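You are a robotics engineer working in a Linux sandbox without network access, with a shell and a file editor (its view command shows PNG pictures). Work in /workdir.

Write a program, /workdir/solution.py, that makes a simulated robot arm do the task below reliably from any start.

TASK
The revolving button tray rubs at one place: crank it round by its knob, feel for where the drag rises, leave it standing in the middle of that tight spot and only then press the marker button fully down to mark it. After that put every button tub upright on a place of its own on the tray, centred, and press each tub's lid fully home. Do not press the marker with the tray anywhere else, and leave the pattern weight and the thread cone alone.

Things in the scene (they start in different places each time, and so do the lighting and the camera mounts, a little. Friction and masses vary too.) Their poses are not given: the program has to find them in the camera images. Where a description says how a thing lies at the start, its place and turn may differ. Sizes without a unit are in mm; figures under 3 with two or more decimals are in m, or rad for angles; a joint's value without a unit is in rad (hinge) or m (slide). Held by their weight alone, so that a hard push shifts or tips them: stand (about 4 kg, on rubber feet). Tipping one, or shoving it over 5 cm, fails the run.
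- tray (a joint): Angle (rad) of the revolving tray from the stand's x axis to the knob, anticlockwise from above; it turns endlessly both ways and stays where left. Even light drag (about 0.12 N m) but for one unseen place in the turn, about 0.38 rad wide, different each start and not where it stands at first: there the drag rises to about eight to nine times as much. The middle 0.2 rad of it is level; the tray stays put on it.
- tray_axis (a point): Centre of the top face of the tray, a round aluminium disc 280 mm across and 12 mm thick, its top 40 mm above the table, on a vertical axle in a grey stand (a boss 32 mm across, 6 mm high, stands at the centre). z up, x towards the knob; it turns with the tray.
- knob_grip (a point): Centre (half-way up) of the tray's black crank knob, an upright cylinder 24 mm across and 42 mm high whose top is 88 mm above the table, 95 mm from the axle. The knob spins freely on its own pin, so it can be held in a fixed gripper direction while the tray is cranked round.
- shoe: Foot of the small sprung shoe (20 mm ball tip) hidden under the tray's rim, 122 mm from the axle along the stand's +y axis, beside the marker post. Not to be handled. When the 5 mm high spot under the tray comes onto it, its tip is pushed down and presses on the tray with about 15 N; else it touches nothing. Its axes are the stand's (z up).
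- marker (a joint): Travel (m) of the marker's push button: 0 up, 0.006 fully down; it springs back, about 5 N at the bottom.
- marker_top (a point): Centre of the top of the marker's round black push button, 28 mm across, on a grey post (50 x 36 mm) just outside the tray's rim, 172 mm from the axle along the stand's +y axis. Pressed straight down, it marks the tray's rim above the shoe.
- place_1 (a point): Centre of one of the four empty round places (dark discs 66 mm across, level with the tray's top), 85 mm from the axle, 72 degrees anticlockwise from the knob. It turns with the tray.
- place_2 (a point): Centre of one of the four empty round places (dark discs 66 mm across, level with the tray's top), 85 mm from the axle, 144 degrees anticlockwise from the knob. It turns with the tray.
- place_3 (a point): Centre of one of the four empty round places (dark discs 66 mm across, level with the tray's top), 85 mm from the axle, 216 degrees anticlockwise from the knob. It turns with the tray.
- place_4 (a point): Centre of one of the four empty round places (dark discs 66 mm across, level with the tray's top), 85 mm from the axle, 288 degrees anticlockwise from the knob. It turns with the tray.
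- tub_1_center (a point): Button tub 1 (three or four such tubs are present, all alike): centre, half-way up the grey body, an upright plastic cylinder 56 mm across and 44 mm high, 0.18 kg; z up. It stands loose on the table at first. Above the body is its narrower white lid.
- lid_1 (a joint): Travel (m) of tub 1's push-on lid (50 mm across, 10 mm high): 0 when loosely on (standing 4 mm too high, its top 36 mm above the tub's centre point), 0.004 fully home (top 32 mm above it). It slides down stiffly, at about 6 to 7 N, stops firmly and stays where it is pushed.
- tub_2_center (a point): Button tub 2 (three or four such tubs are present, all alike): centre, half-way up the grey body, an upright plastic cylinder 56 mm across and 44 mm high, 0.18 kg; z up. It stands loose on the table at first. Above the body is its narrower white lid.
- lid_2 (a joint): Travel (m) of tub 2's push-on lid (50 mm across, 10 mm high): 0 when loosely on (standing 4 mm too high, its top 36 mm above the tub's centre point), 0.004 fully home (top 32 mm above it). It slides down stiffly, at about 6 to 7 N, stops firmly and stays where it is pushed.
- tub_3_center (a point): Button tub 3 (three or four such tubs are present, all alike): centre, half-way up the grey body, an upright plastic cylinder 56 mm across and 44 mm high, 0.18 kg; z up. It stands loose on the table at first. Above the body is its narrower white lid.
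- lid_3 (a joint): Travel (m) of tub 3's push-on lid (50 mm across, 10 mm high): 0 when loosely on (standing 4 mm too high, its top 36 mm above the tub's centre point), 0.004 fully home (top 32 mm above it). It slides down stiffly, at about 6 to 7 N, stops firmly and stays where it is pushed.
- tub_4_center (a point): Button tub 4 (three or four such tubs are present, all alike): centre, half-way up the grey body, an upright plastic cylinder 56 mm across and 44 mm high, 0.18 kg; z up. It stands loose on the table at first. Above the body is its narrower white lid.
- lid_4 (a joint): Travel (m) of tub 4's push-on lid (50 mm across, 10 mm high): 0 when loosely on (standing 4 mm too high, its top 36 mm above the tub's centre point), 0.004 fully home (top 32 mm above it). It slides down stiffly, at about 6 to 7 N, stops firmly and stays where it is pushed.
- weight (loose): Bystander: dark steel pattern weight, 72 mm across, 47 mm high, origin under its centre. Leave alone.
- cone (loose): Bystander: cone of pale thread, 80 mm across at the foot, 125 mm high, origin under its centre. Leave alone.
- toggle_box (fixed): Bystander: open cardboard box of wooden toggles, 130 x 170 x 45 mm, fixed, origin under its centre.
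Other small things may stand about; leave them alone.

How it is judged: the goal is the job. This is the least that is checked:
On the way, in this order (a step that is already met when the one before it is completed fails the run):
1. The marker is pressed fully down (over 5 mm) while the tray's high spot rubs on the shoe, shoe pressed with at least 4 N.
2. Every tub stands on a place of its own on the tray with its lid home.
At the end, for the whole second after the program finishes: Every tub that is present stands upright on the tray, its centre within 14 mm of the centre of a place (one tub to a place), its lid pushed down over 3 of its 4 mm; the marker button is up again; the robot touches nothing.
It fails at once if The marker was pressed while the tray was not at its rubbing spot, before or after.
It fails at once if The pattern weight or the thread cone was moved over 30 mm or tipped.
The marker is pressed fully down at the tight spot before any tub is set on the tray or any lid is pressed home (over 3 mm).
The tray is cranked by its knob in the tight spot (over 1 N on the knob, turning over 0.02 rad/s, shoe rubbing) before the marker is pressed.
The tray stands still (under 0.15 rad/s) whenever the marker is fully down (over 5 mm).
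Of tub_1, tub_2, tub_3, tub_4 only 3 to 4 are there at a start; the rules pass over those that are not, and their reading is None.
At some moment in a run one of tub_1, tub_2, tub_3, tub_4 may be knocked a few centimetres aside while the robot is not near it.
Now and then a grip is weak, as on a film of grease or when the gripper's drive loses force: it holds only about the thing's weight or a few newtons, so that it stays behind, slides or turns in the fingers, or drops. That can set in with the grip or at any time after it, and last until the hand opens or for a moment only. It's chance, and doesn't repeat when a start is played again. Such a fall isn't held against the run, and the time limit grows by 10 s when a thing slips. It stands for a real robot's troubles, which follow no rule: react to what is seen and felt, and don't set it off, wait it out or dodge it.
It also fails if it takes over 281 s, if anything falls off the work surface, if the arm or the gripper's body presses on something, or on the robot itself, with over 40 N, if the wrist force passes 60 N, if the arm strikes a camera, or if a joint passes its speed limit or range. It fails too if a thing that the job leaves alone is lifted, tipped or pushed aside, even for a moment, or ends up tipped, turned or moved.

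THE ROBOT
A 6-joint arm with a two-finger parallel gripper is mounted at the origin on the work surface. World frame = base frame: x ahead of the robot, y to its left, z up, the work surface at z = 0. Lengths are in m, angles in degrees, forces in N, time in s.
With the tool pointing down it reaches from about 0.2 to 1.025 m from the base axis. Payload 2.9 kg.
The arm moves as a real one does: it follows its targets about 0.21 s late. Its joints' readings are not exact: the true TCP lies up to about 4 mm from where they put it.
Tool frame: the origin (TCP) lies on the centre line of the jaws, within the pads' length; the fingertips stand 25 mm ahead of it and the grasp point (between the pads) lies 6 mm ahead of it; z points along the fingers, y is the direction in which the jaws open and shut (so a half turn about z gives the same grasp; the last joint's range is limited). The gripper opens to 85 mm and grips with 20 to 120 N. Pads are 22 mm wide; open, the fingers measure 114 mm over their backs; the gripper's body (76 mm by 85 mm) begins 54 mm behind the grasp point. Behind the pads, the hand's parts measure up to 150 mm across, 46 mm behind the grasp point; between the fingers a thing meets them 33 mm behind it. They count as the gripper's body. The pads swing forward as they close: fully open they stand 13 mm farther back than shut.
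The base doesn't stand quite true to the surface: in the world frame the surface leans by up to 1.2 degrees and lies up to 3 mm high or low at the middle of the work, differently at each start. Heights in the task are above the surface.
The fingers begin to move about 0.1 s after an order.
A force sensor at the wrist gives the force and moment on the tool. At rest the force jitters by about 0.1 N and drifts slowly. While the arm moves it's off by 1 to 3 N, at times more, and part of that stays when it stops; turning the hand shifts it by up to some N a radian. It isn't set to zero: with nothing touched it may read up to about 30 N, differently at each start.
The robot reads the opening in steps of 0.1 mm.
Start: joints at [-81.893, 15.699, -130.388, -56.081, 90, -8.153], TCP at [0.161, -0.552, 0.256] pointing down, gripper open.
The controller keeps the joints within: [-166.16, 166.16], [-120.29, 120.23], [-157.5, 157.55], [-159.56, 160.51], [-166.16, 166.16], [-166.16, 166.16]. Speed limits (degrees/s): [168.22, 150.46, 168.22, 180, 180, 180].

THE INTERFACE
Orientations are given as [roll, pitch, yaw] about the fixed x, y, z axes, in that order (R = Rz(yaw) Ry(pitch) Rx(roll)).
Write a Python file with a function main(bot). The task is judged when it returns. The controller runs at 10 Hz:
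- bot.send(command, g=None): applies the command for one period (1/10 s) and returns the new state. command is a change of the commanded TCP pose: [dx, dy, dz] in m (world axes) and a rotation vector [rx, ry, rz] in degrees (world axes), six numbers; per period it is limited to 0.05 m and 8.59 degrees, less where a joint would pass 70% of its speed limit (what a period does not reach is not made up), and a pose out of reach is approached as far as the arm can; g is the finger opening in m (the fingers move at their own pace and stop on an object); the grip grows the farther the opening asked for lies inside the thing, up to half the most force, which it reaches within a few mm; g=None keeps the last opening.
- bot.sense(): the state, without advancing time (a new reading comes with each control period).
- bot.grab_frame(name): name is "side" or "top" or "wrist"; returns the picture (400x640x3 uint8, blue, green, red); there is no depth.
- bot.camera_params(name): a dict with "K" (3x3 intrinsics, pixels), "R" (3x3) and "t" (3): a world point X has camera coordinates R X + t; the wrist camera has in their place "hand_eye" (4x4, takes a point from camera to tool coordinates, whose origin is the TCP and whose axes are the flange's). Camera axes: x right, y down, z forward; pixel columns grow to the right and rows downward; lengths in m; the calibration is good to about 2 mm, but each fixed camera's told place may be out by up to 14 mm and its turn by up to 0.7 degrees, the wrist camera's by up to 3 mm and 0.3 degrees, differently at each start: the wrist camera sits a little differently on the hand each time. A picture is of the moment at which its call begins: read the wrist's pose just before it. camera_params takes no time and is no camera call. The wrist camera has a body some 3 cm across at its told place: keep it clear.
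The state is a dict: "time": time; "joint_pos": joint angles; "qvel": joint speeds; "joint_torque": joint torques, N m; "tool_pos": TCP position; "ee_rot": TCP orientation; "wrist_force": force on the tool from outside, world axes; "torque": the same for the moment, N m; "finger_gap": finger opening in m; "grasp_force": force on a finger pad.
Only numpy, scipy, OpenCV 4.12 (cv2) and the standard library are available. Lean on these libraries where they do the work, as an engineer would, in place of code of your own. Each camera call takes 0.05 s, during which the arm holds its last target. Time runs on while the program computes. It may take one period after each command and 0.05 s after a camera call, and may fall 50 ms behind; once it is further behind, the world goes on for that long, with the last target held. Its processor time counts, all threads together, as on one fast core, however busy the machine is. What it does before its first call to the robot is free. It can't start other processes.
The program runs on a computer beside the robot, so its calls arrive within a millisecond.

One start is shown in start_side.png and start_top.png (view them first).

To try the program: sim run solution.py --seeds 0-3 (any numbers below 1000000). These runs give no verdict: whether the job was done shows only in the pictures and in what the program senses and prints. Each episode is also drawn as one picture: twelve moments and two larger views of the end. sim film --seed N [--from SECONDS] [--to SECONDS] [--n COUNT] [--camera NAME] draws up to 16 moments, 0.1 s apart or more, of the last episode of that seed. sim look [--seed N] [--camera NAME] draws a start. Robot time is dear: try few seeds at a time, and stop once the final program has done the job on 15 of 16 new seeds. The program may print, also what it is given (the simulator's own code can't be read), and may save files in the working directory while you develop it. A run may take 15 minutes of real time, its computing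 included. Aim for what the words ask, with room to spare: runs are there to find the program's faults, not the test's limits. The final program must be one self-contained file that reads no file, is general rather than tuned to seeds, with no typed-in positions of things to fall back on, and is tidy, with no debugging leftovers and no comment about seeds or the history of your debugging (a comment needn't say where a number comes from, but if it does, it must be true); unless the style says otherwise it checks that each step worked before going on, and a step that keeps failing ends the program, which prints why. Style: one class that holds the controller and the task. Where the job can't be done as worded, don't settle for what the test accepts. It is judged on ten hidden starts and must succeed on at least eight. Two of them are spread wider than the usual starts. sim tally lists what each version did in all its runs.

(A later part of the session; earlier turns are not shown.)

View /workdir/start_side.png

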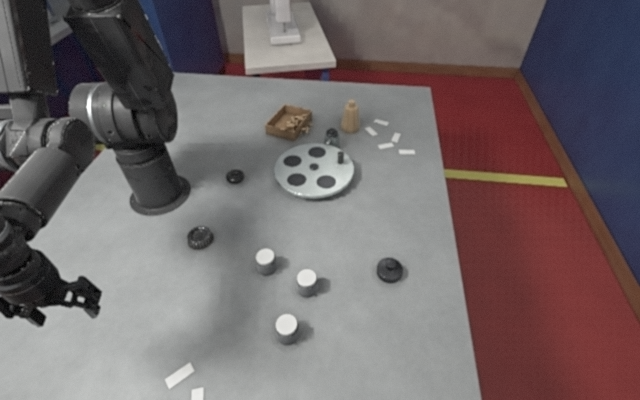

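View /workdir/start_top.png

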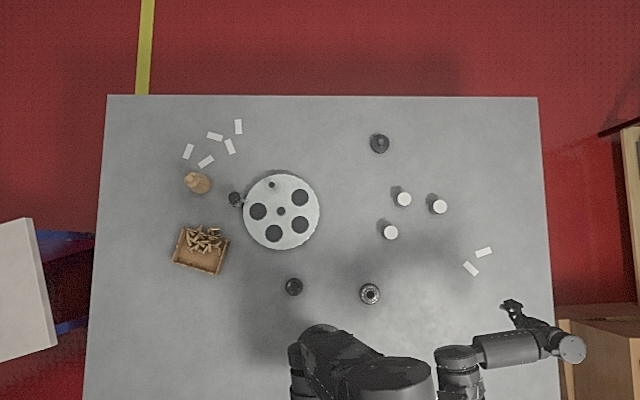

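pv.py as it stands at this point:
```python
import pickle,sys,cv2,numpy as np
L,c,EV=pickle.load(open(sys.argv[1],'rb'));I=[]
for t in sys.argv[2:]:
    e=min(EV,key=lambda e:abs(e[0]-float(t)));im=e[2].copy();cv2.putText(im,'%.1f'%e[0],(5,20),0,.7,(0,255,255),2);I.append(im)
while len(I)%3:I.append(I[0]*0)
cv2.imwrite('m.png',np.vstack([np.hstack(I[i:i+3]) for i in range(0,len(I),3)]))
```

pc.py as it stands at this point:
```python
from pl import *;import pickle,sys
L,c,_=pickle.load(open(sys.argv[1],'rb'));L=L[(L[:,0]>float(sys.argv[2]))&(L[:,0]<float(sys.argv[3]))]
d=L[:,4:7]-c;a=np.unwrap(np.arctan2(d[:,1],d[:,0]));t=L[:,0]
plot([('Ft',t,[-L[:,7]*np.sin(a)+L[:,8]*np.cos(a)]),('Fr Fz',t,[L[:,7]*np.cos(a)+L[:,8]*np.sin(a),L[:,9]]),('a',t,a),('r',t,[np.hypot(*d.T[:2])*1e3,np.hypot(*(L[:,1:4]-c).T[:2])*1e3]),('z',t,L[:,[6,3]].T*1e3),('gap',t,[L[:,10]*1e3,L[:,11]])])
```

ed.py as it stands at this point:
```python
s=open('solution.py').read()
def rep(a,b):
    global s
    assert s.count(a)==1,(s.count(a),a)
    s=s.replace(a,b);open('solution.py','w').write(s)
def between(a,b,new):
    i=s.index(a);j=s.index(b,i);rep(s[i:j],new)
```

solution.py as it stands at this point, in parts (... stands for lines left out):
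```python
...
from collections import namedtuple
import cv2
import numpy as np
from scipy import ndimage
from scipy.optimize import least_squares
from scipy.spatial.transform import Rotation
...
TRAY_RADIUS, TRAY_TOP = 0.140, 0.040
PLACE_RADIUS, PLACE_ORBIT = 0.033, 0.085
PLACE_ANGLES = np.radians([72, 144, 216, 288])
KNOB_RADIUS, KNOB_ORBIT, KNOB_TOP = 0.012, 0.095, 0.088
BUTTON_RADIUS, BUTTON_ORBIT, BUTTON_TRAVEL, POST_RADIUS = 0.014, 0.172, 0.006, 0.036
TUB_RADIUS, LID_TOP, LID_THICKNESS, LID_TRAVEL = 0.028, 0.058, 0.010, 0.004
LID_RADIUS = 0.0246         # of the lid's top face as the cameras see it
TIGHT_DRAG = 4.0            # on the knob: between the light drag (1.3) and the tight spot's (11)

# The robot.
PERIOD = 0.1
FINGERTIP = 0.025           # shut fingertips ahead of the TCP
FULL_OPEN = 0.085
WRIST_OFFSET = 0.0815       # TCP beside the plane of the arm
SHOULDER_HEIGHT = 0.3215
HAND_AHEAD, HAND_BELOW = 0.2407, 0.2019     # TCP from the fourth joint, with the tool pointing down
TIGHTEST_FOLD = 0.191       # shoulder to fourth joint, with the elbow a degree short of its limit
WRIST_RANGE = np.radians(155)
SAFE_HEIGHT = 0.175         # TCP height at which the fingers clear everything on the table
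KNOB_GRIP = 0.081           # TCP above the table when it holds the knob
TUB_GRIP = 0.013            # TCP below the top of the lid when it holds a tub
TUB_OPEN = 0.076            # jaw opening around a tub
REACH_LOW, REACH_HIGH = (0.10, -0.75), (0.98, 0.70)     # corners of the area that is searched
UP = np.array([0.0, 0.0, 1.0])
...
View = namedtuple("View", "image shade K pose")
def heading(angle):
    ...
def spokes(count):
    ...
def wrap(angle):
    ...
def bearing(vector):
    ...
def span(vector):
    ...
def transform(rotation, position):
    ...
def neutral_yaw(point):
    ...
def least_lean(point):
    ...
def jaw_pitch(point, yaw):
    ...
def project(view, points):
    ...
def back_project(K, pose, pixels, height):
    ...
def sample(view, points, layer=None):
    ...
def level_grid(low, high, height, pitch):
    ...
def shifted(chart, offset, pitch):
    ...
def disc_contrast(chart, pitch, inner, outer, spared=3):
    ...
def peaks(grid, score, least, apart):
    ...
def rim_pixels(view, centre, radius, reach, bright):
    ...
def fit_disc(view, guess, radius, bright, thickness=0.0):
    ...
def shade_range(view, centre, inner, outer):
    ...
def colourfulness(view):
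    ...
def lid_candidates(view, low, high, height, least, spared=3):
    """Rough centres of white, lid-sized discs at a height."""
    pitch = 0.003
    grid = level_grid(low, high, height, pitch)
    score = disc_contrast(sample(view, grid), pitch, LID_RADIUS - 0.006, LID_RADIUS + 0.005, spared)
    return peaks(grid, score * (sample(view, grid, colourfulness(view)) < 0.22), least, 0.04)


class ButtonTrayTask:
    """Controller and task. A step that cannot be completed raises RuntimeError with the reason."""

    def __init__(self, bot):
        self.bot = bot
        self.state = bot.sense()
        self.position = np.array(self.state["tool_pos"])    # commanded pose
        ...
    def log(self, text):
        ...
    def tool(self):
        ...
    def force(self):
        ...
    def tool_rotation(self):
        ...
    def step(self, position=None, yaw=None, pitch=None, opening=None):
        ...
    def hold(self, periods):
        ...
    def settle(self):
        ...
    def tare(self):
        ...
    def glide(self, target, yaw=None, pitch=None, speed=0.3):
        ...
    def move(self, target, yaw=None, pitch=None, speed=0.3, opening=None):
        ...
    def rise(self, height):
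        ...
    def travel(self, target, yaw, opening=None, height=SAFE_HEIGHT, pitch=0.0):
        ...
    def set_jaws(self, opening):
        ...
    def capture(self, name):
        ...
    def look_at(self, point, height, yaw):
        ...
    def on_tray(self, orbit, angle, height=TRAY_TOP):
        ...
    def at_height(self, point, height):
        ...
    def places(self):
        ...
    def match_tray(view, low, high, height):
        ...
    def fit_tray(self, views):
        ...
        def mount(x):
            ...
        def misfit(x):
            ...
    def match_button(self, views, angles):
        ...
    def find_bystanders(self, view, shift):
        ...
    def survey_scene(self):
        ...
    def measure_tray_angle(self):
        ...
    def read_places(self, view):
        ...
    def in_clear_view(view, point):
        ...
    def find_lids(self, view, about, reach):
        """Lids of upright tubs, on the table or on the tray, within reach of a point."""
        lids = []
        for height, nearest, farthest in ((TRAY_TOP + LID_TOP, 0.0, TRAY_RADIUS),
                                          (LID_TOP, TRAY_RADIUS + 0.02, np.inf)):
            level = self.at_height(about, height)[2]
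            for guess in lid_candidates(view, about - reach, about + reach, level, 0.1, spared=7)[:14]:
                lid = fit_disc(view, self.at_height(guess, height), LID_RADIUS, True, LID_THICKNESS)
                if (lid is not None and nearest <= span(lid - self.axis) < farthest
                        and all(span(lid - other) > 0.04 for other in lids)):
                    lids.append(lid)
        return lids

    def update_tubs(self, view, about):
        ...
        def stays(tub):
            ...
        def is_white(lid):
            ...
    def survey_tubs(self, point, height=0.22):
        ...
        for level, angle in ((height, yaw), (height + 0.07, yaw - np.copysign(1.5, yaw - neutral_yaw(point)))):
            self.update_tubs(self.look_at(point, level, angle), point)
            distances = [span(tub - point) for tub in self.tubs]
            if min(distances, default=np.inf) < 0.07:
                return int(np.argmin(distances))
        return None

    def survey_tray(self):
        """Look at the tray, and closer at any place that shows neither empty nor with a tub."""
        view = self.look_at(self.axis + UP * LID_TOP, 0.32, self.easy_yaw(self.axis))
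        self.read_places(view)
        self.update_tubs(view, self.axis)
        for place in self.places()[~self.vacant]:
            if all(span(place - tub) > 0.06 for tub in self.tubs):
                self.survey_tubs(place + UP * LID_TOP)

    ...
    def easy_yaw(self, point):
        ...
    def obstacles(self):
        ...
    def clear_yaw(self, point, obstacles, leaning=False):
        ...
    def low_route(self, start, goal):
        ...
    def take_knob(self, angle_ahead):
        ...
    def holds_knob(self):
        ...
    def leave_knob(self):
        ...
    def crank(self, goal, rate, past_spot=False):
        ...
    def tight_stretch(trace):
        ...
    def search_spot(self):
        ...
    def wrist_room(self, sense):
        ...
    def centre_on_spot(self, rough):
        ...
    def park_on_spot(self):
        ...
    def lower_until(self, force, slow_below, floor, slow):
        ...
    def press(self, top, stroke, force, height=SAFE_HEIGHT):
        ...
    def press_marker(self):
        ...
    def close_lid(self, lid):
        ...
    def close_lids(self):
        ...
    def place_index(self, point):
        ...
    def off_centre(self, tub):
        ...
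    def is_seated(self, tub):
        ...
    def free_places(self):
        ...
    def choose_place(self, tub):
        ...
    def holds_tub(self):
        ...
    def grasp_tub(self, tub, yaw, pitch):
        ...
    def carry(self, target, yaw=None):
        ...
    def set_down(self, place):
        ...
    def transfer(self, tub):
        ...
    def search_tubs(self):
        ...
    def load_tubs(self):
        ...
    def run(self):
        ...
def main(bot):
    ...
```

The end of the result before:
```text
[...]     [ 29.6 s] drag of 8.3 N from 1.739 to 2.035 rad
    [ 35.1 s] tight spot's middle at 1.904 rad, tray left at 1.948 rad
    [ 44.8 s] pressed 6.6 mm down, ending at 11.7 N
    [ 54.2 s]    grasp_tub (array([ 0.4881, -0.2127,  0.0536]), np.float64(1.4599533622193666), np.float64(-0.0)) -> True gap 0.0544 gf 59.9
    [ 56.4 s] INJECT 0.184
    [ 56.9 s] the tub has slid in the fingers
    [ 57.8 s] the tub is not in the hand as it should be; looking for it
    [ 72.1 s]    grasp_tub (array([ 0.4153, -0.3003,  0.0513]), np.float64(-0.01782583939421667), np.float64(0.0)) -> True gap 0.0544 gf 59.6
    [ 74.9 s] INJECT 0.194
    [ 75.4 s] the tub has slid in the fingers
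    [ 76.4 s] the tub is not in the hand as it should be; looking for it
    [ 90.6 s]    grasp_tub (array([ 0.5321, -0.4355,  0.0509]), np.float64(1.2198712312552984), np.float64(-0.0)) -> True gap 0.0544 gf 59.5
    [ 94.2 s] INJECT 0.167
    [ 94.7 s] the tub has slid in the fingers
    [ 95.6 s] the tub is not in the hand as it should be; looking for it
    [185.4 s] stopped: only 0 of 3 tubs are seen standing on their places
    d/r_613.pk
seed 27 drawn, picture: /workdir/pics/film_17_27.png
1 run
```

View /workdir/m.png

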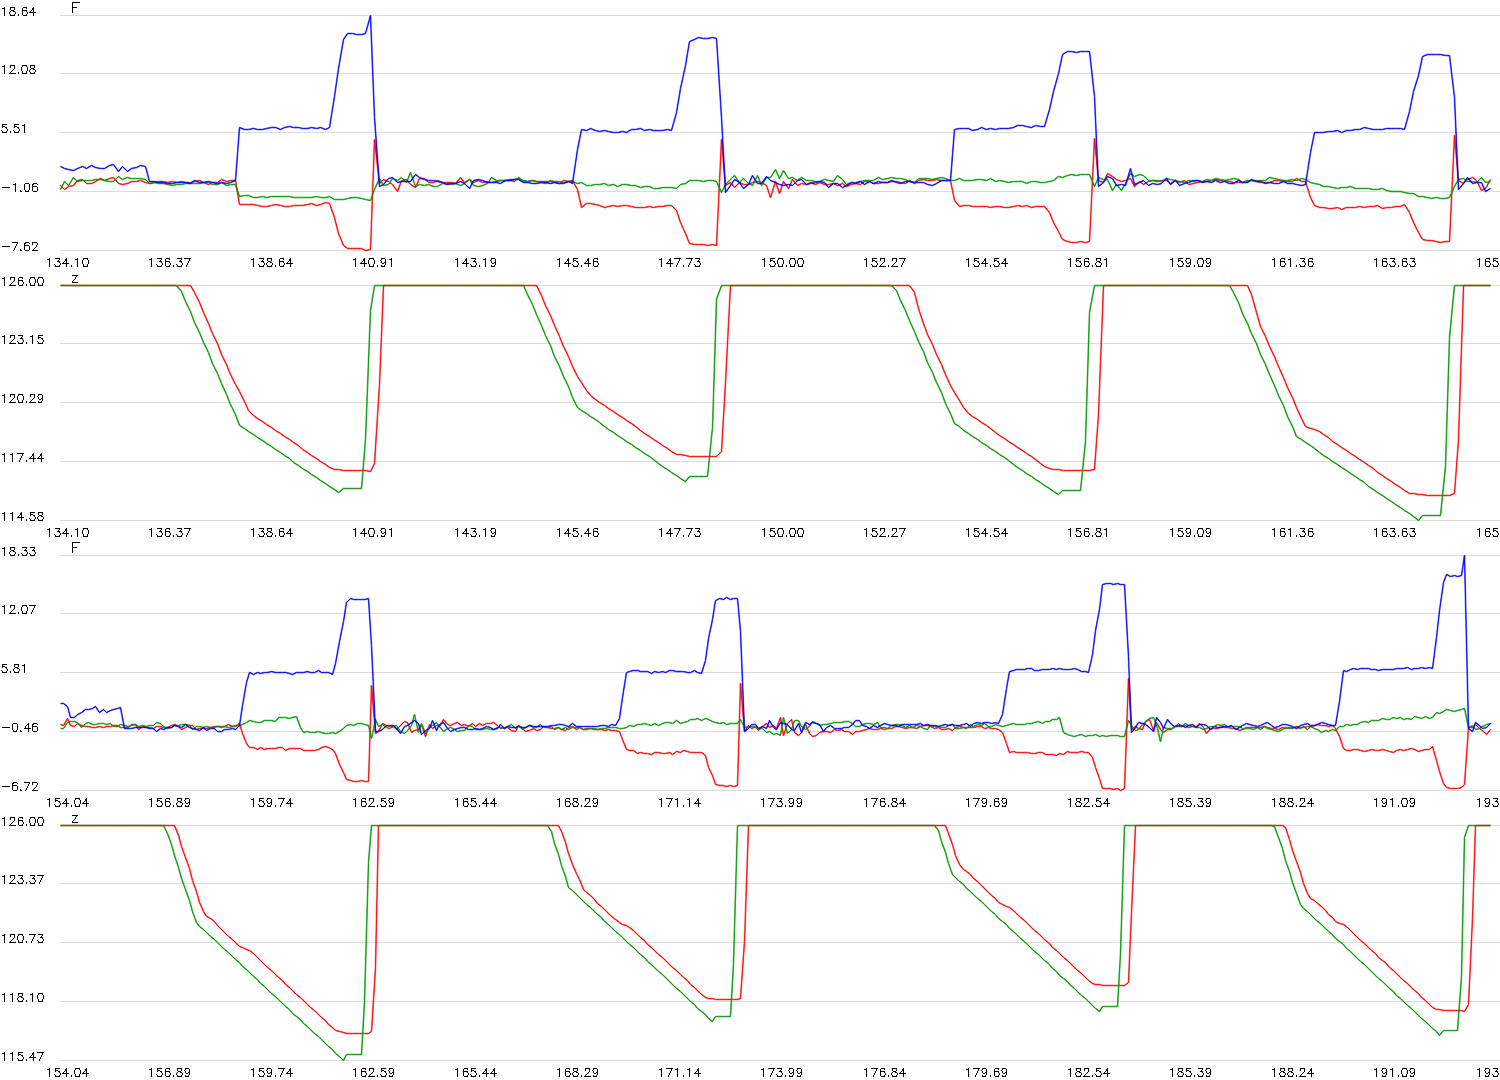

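```bash
cd /workdir; python3 pv.py d/r_25689.pk 65.5 68 202; cp m.png m1.png; python3 pv.py d/r_613.pk 60.5 63 79 82 98.5 185 35.1 110 101; python3 -c "
import cv2,numpy as np
cv2.imwrite('m1.png',np.vstack([cv2.imread(f) for f in ('m1.png','m.png')]))"; python3 pc.py d/r_613.pk 13 36; sim film --seed 13 --from 60.3 --to 63.3 --n 16 --camera wrist
```

View /workdir/m1.png

View /workdir/m.png

View /workdir/pics/part_1_13.png

```text
picture: /workdir/pics/part_1_13.png
```

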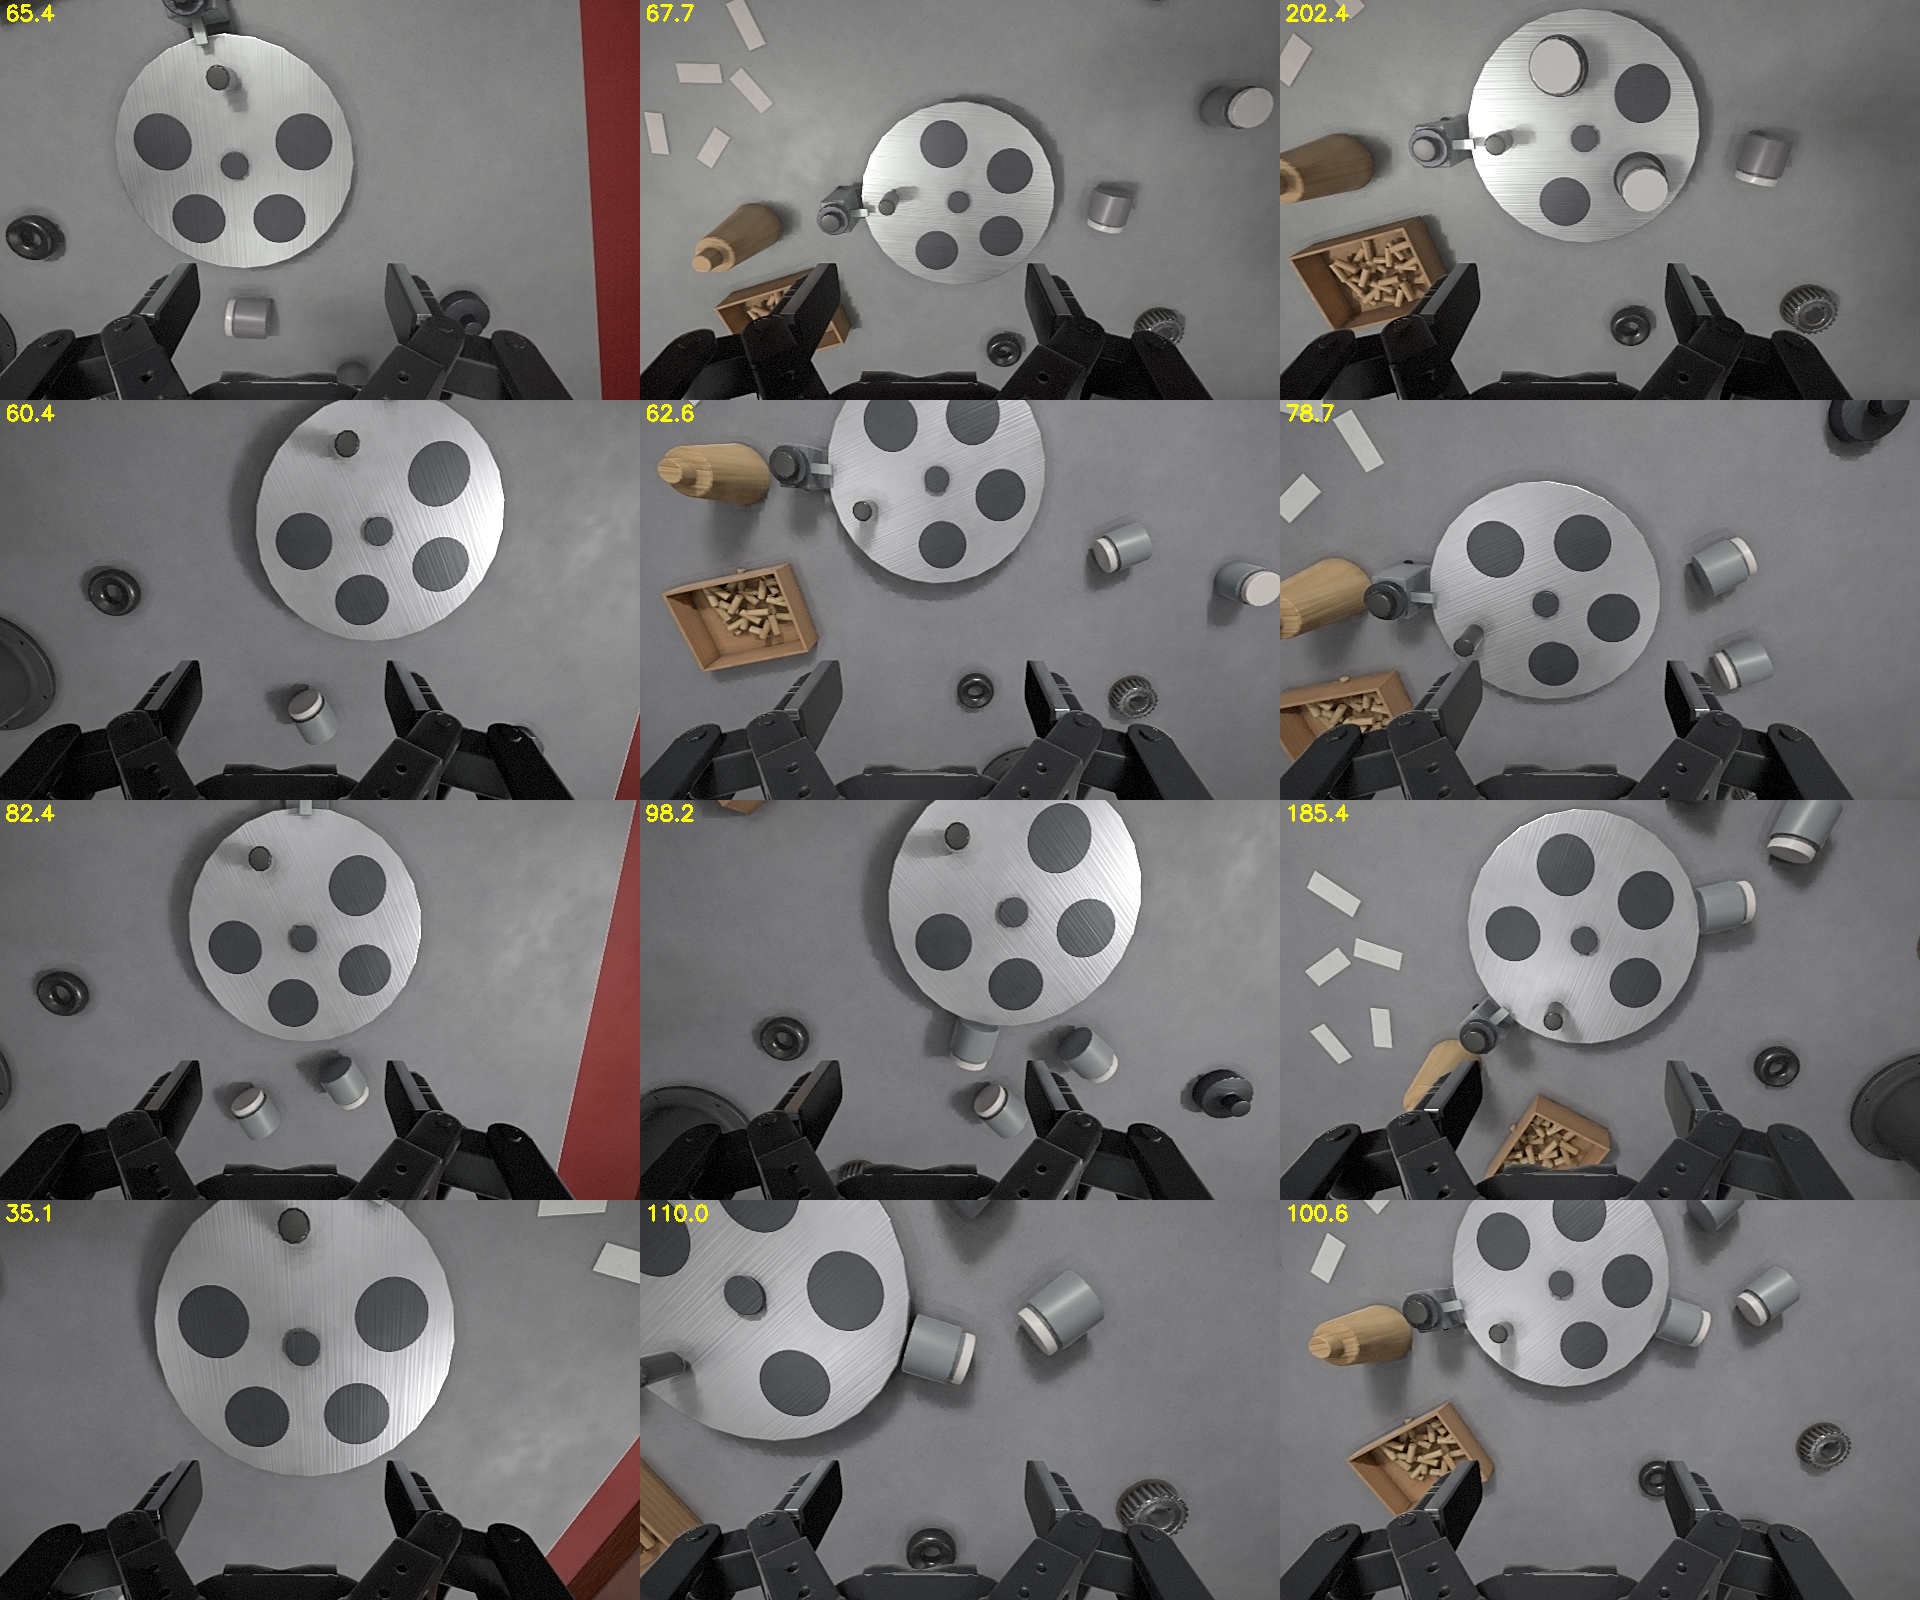

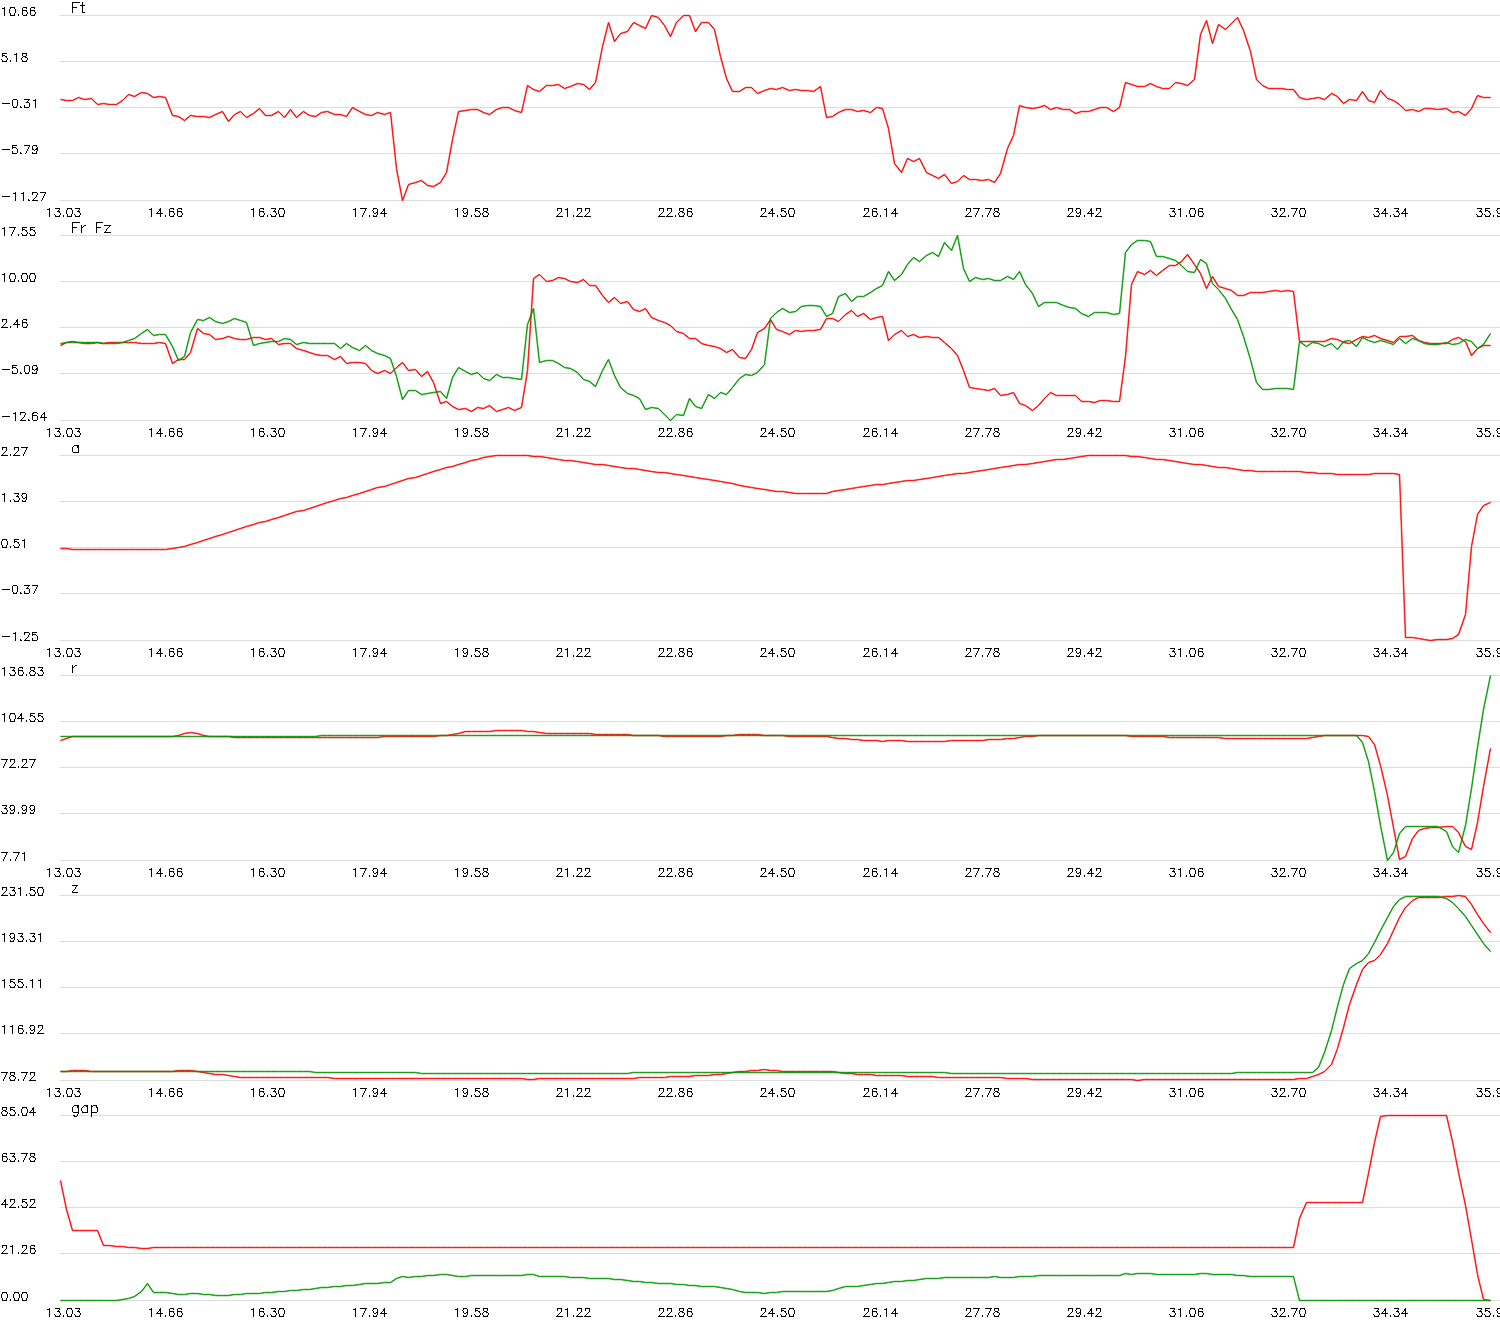

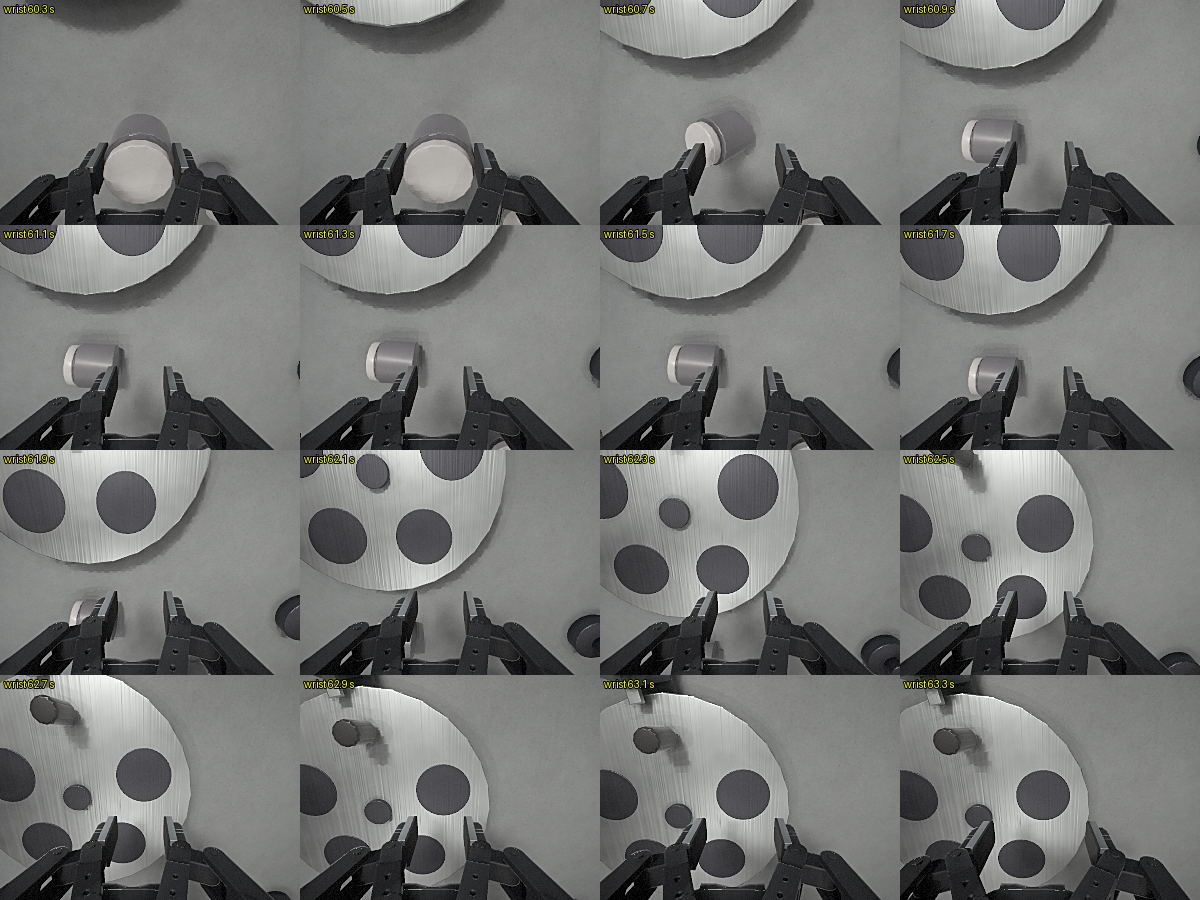

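```bash
cd /workdir; cp d/r_613.pk d/keep27.pk; cp d/r_25689.pk d/keep13.pk; python3 - <<'E'
from ed import rep,between
rep("class ButtonTrayTask:",'''def lying_score(view, centres, angles):
    """How well the view agrees with tubs lying at these centres, their lids towards these bearings."""
    along = heading(angles)
    across = np.cross(view.pose[:3, 3] - centres, along)
    across /= np.linalg.norm(across, axis=1, keepdims=True)
    axes = np.stack([along, across, np.cross(along, across)], 1)

    def shade(*local):
        """Brightness at points given in mm along the tub, across it and towards the camera."""
        return sample(view, centres[:, None] + np.stack(np.broadcast_arrays(*local), -1) / 1000 @ axes)

    def arc(station, radius):
        turns = np.radians([-54, -36, -18, 18, 36, 54])
        return shade(station, radius * np.sin(turns), radius * np.cos(turns))

    def agreement(step, full):
        return np.clip(np.nan_to_num(step / full), -1, 1).mean(1)

    lid, stations, sides = arc(29, 25), np.tile([-16, -5, 6, 17], 2), np.repeat([-1, 1], 4)
    return np.mean([agreement(lid - np.maximum(arc(-10, 28), arc(15, 28)), 0.25),
                    agreement(lid - arc(41, 25), 0.25),
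                    agreement(lid[:, [0, -1]] - shade(29, np.array([-31, 31]), 0), 0.25),
                    agreement(np.abs(shade(stations, 26 * sides, 0) - shade(stations, 30 * sides, 0)), 0.15),
                    agreement(np.abs(arc(-19.5, 28) - arc(-24.5, 28)), 0.15)], 0)


def fit_lying_tub(views, lid):
    """Score, centre and bearing of the best lying tub whose lid's centre is near a point."""
    angle = 0.0
    for half, pitch, turns in ((0.0121, 0.004, np.arange(0, 360, 12)), (0.0041, 0.001, np.arange(-12, 13, 3))):
        lids = level_grid(lid - half, lid + half, lid[2], pitch).reshape(-1, 3)
        lids, angles = np.repeat(lids, len(turns), 0), np.tile(angle + np.radians(turns), len(lids))
        centres = lids - 0.029 * heading(angles)
        scores = np.mean([lying_score(view, centres, angles) for view in views], 0)
        best = scores.argmax()
        lid, angle = lids[best], angles[best]
    return scores[best], centres[best], angle


class ButtonTrayTask:''')
rep("    def survey_tray(self):",'''    def match_lying_tubs(self, views, about):
        """Fits of a lying tub, the best first, to the narrow white bands that the last view shows."""
        pitch, fits = 0.003, []
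        for surface, nearest, farthest in SURFACES:
            grid = level_grid(about - 0.24, about + 0.24, self.at_height(about, surface + 0.05)[2], pitch)
            chart = np.nan_to_num(sample(views[-1], grid), nan=np.median(views[-1].shade))
            bands = ndimage.gaussian_filter(np.minimum(ndimage.white_tophat(chart, 9), 0.4), 2.5)
            bands *= chart > np.median(views[-1].shade[:260])
            guesses = [point for point in peaks(grid, bands, 0.08, 0.035)
                       if nearest <= span(point - self.axis) < farthest and span(point) > 0.33
                       and all(span(point - centre) > radius + 0.01 for centre, radius in self.obstacles())]
            fits += [fit_lying_tub(views, self.at_height(point, surface + TUB_RADIUS)) for point in guesses[:10]]
        return sorted(fits, key=lambda fit: -fit[0])

    def survey_tray(self):''')
rep("TIGHT_DRAG =","""# What a tub can rest on, the tray and the table: height, least and greatest distance from the axle.
SURFACES = ((TRAY_TOP, 0.0, TRAY_RADIUS), (0.0, TRAY_RADIUS, np.inf))
TIGHT_DRAG =""")
rep('''        for height, nearest, farthest in ((TRAY_TOP + LID_TOP, 0.0, TRAY_RADIUS),
                                          (LID_TOP, TRAY_RADIUS + 0.02, np.inf)):
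''','''        for surface, nearest, farthest in SURFACES:
            height = surface + LID_TOP
''')
E
cat > off5.py <<'E'
from solution import *
import pickle,time
np.set_printoptions(precision=3,suppress=True,linewidth=200)
for f,b,ta,sets in (('keep13',[.5719,.281,.09],1.231,[[65.4,67.7],[67.7],[202.4],[67.7,202.4]]),('keep27',[.595,.323,.09],1.948,[[60.4,62.6],[62.6],[78.7,82.4],[82.4,78.7],[98.2,100.6],[110],[100.6,110],[185.4],[35.1],[7,9.4]])):
  L,c,EV=pickle.load(open(f'd/{f}.pk','rb'));print(f)
  s=object.__new__(ButtonTrayTask);s.axis=c;s.lean=Rotation.from_rotvec([.008 if ta<1.5 else .018,0,0]);s.tubs=[];s.bystanders=[];s.button=np.array(b);s.tray_angle=ta
  for ts in sets:
    V=[]
    for T in ts:
      t,n,im,K,P=min(EV,key=lambda e:abs(e[0]-T));V.append(View(im,np.log(cv2.cvtColor(im,cv2.COLOR_BGR2GRAY).astype('f4')+10),K,P))
    t0=time.time();F=s.match_lying_tubs(V,c-[0,.15,0]);print(ts,'%.2fs'%(time.time()-t0),*['| %.2f %s %d'%(a,b[:2],np.degrees(wrap(g))) for a,b,g in F[:5]])
E
python3 off5.py
```

```text
keep13
[65.4, 67.7] 0.68s | 0.95 [ 0.47  -0.105] 155 | 0.56 [ 0.374 -0.052] 126 | 0.55 [ 0.449 -0.104] 45 | 0.50 [0.49  0.161] 153 | 0.49 [0.639 0.115] 9
[67.7] 0.33s | 0.96 [ 0.469 -0.104] 155 | 0.67 [ 0.331 -0.002] -87 | 0.59 [0.577 0.023] -56 | 0.59 [0.643 0.108] -18 | 0.58 [ 0.45  -0.106] 48
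[202.4] 0.30s | 0.90 [ 0.471 -0.104] 162 | 0.67 [0.623 0.071] 11 | 0.66 [ 0.456 -0.115] 63 | 0.62 [0.466 0.046] 42 | 0.61 [0.578 0.043] 59
[67.7, 202.4] 0.55s | 0.92 [ 0.469 -0.104] 155 | 0.59 [0.32  0.023] -72 | 0.55 [0.577 0.042] 57 | 0.54 [ 0.489 -0.064] 72 | 0.52 [ 0.492 -0.086] -140
keep27
[60.4, 62.6] 0.45s | 0.92 [ 0.474 -0.107] 108 | 0.70 [ 0.455 -0.09 ] -6 | 0.51 [0.613 0.137] 42 | 0.50 [0.552 0.074] -140 | 0.49 [0.551 0.08 ] -95
[62.6] 0.24s | 0.91 [ 0.475 -0.109] 108 | 0.75 [ 0.462 -0.12 ] 30 | 0.60 [0.549 0.072] -104 | 0.58 [0.486 0.203] 59 | 0.58 [0.496 0.149] -153
[78.7, 82.4] 0.75s | 0.98 [ 0.608 -0.059] -59 | 0.90 [ 0.475 -0.108] 108 | 0.71 [ 0.39  -0.043] 11 | 0.67 [ 0.461 -0.099] 11 | 0.66 [ 0.594 -0.05 ] -6
[82.4, 78.7] 0.77s | 0.98 [ 0.608 -0.059] -59 | 0.78 [ 0.451 -0.055] -60 | 0.71 [ 0.394 -0.04 ] 6 | 0.67 [ 0.461 -0.099] 11 | 0.66 [ 0.594 -0.05 ] -6
[98.2, 100.6] 0.67s | 0.92 [ 0.474 -0.108] 113 | 0.92 [0.48  0.019] -129 | 0.73 [ 0.455 -0.089] -6 | 0.59 [0.471 0.01 ] 50 | 0.58 [0.446 0.039] 135
[110] 0.40s | 1.00 [0.48  0.017] -129 | 0.94 [ 0.474 -0.109] 111 | 0.75 [0.39  0.186] -21 | 0.75 [ 0.459 -0.114] 24 | 0.71 [0.47  0.006] 54
[100.6, 110] 0.76s | 0.98 [0.48  0.018] -129 | 0.93 [ 0.474 -0.109] 111 | 0.72 [ 0.458 -0.115] 24 | 0.61 [0.472 0.007] 57 | 0.56 [0.451 0.037] 153
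[185.4] 0.34s | 0.94 [0.479 0.019] -120 | 0.83 [ 0.475 -0.107] 108 | 0.82 [ 0.459 -0.09 ] -3 | 0.70 [0.471 0.009] 50 | 0.60 [0.647 0.1  ] -39
[35.1] 0.41s | 0.76 [ 0.465 -0.173] -123 | 0.74 [0.803 0.002] 72 | 0.74 [0.756 0.013] -144 | 0.67 [0.747 0.028] 45 | 0.65 [0.65  0.125] -72
[7, 9.4] 0.61s | 0.50 [0.55  0.082] -153 | 0.49 [0.635 0.099] -54 | 0.49 [0.51  0.171] -167 | 0.48 [0.64  0.095] -21 | 0.48 [0.549 0.086] -101
```

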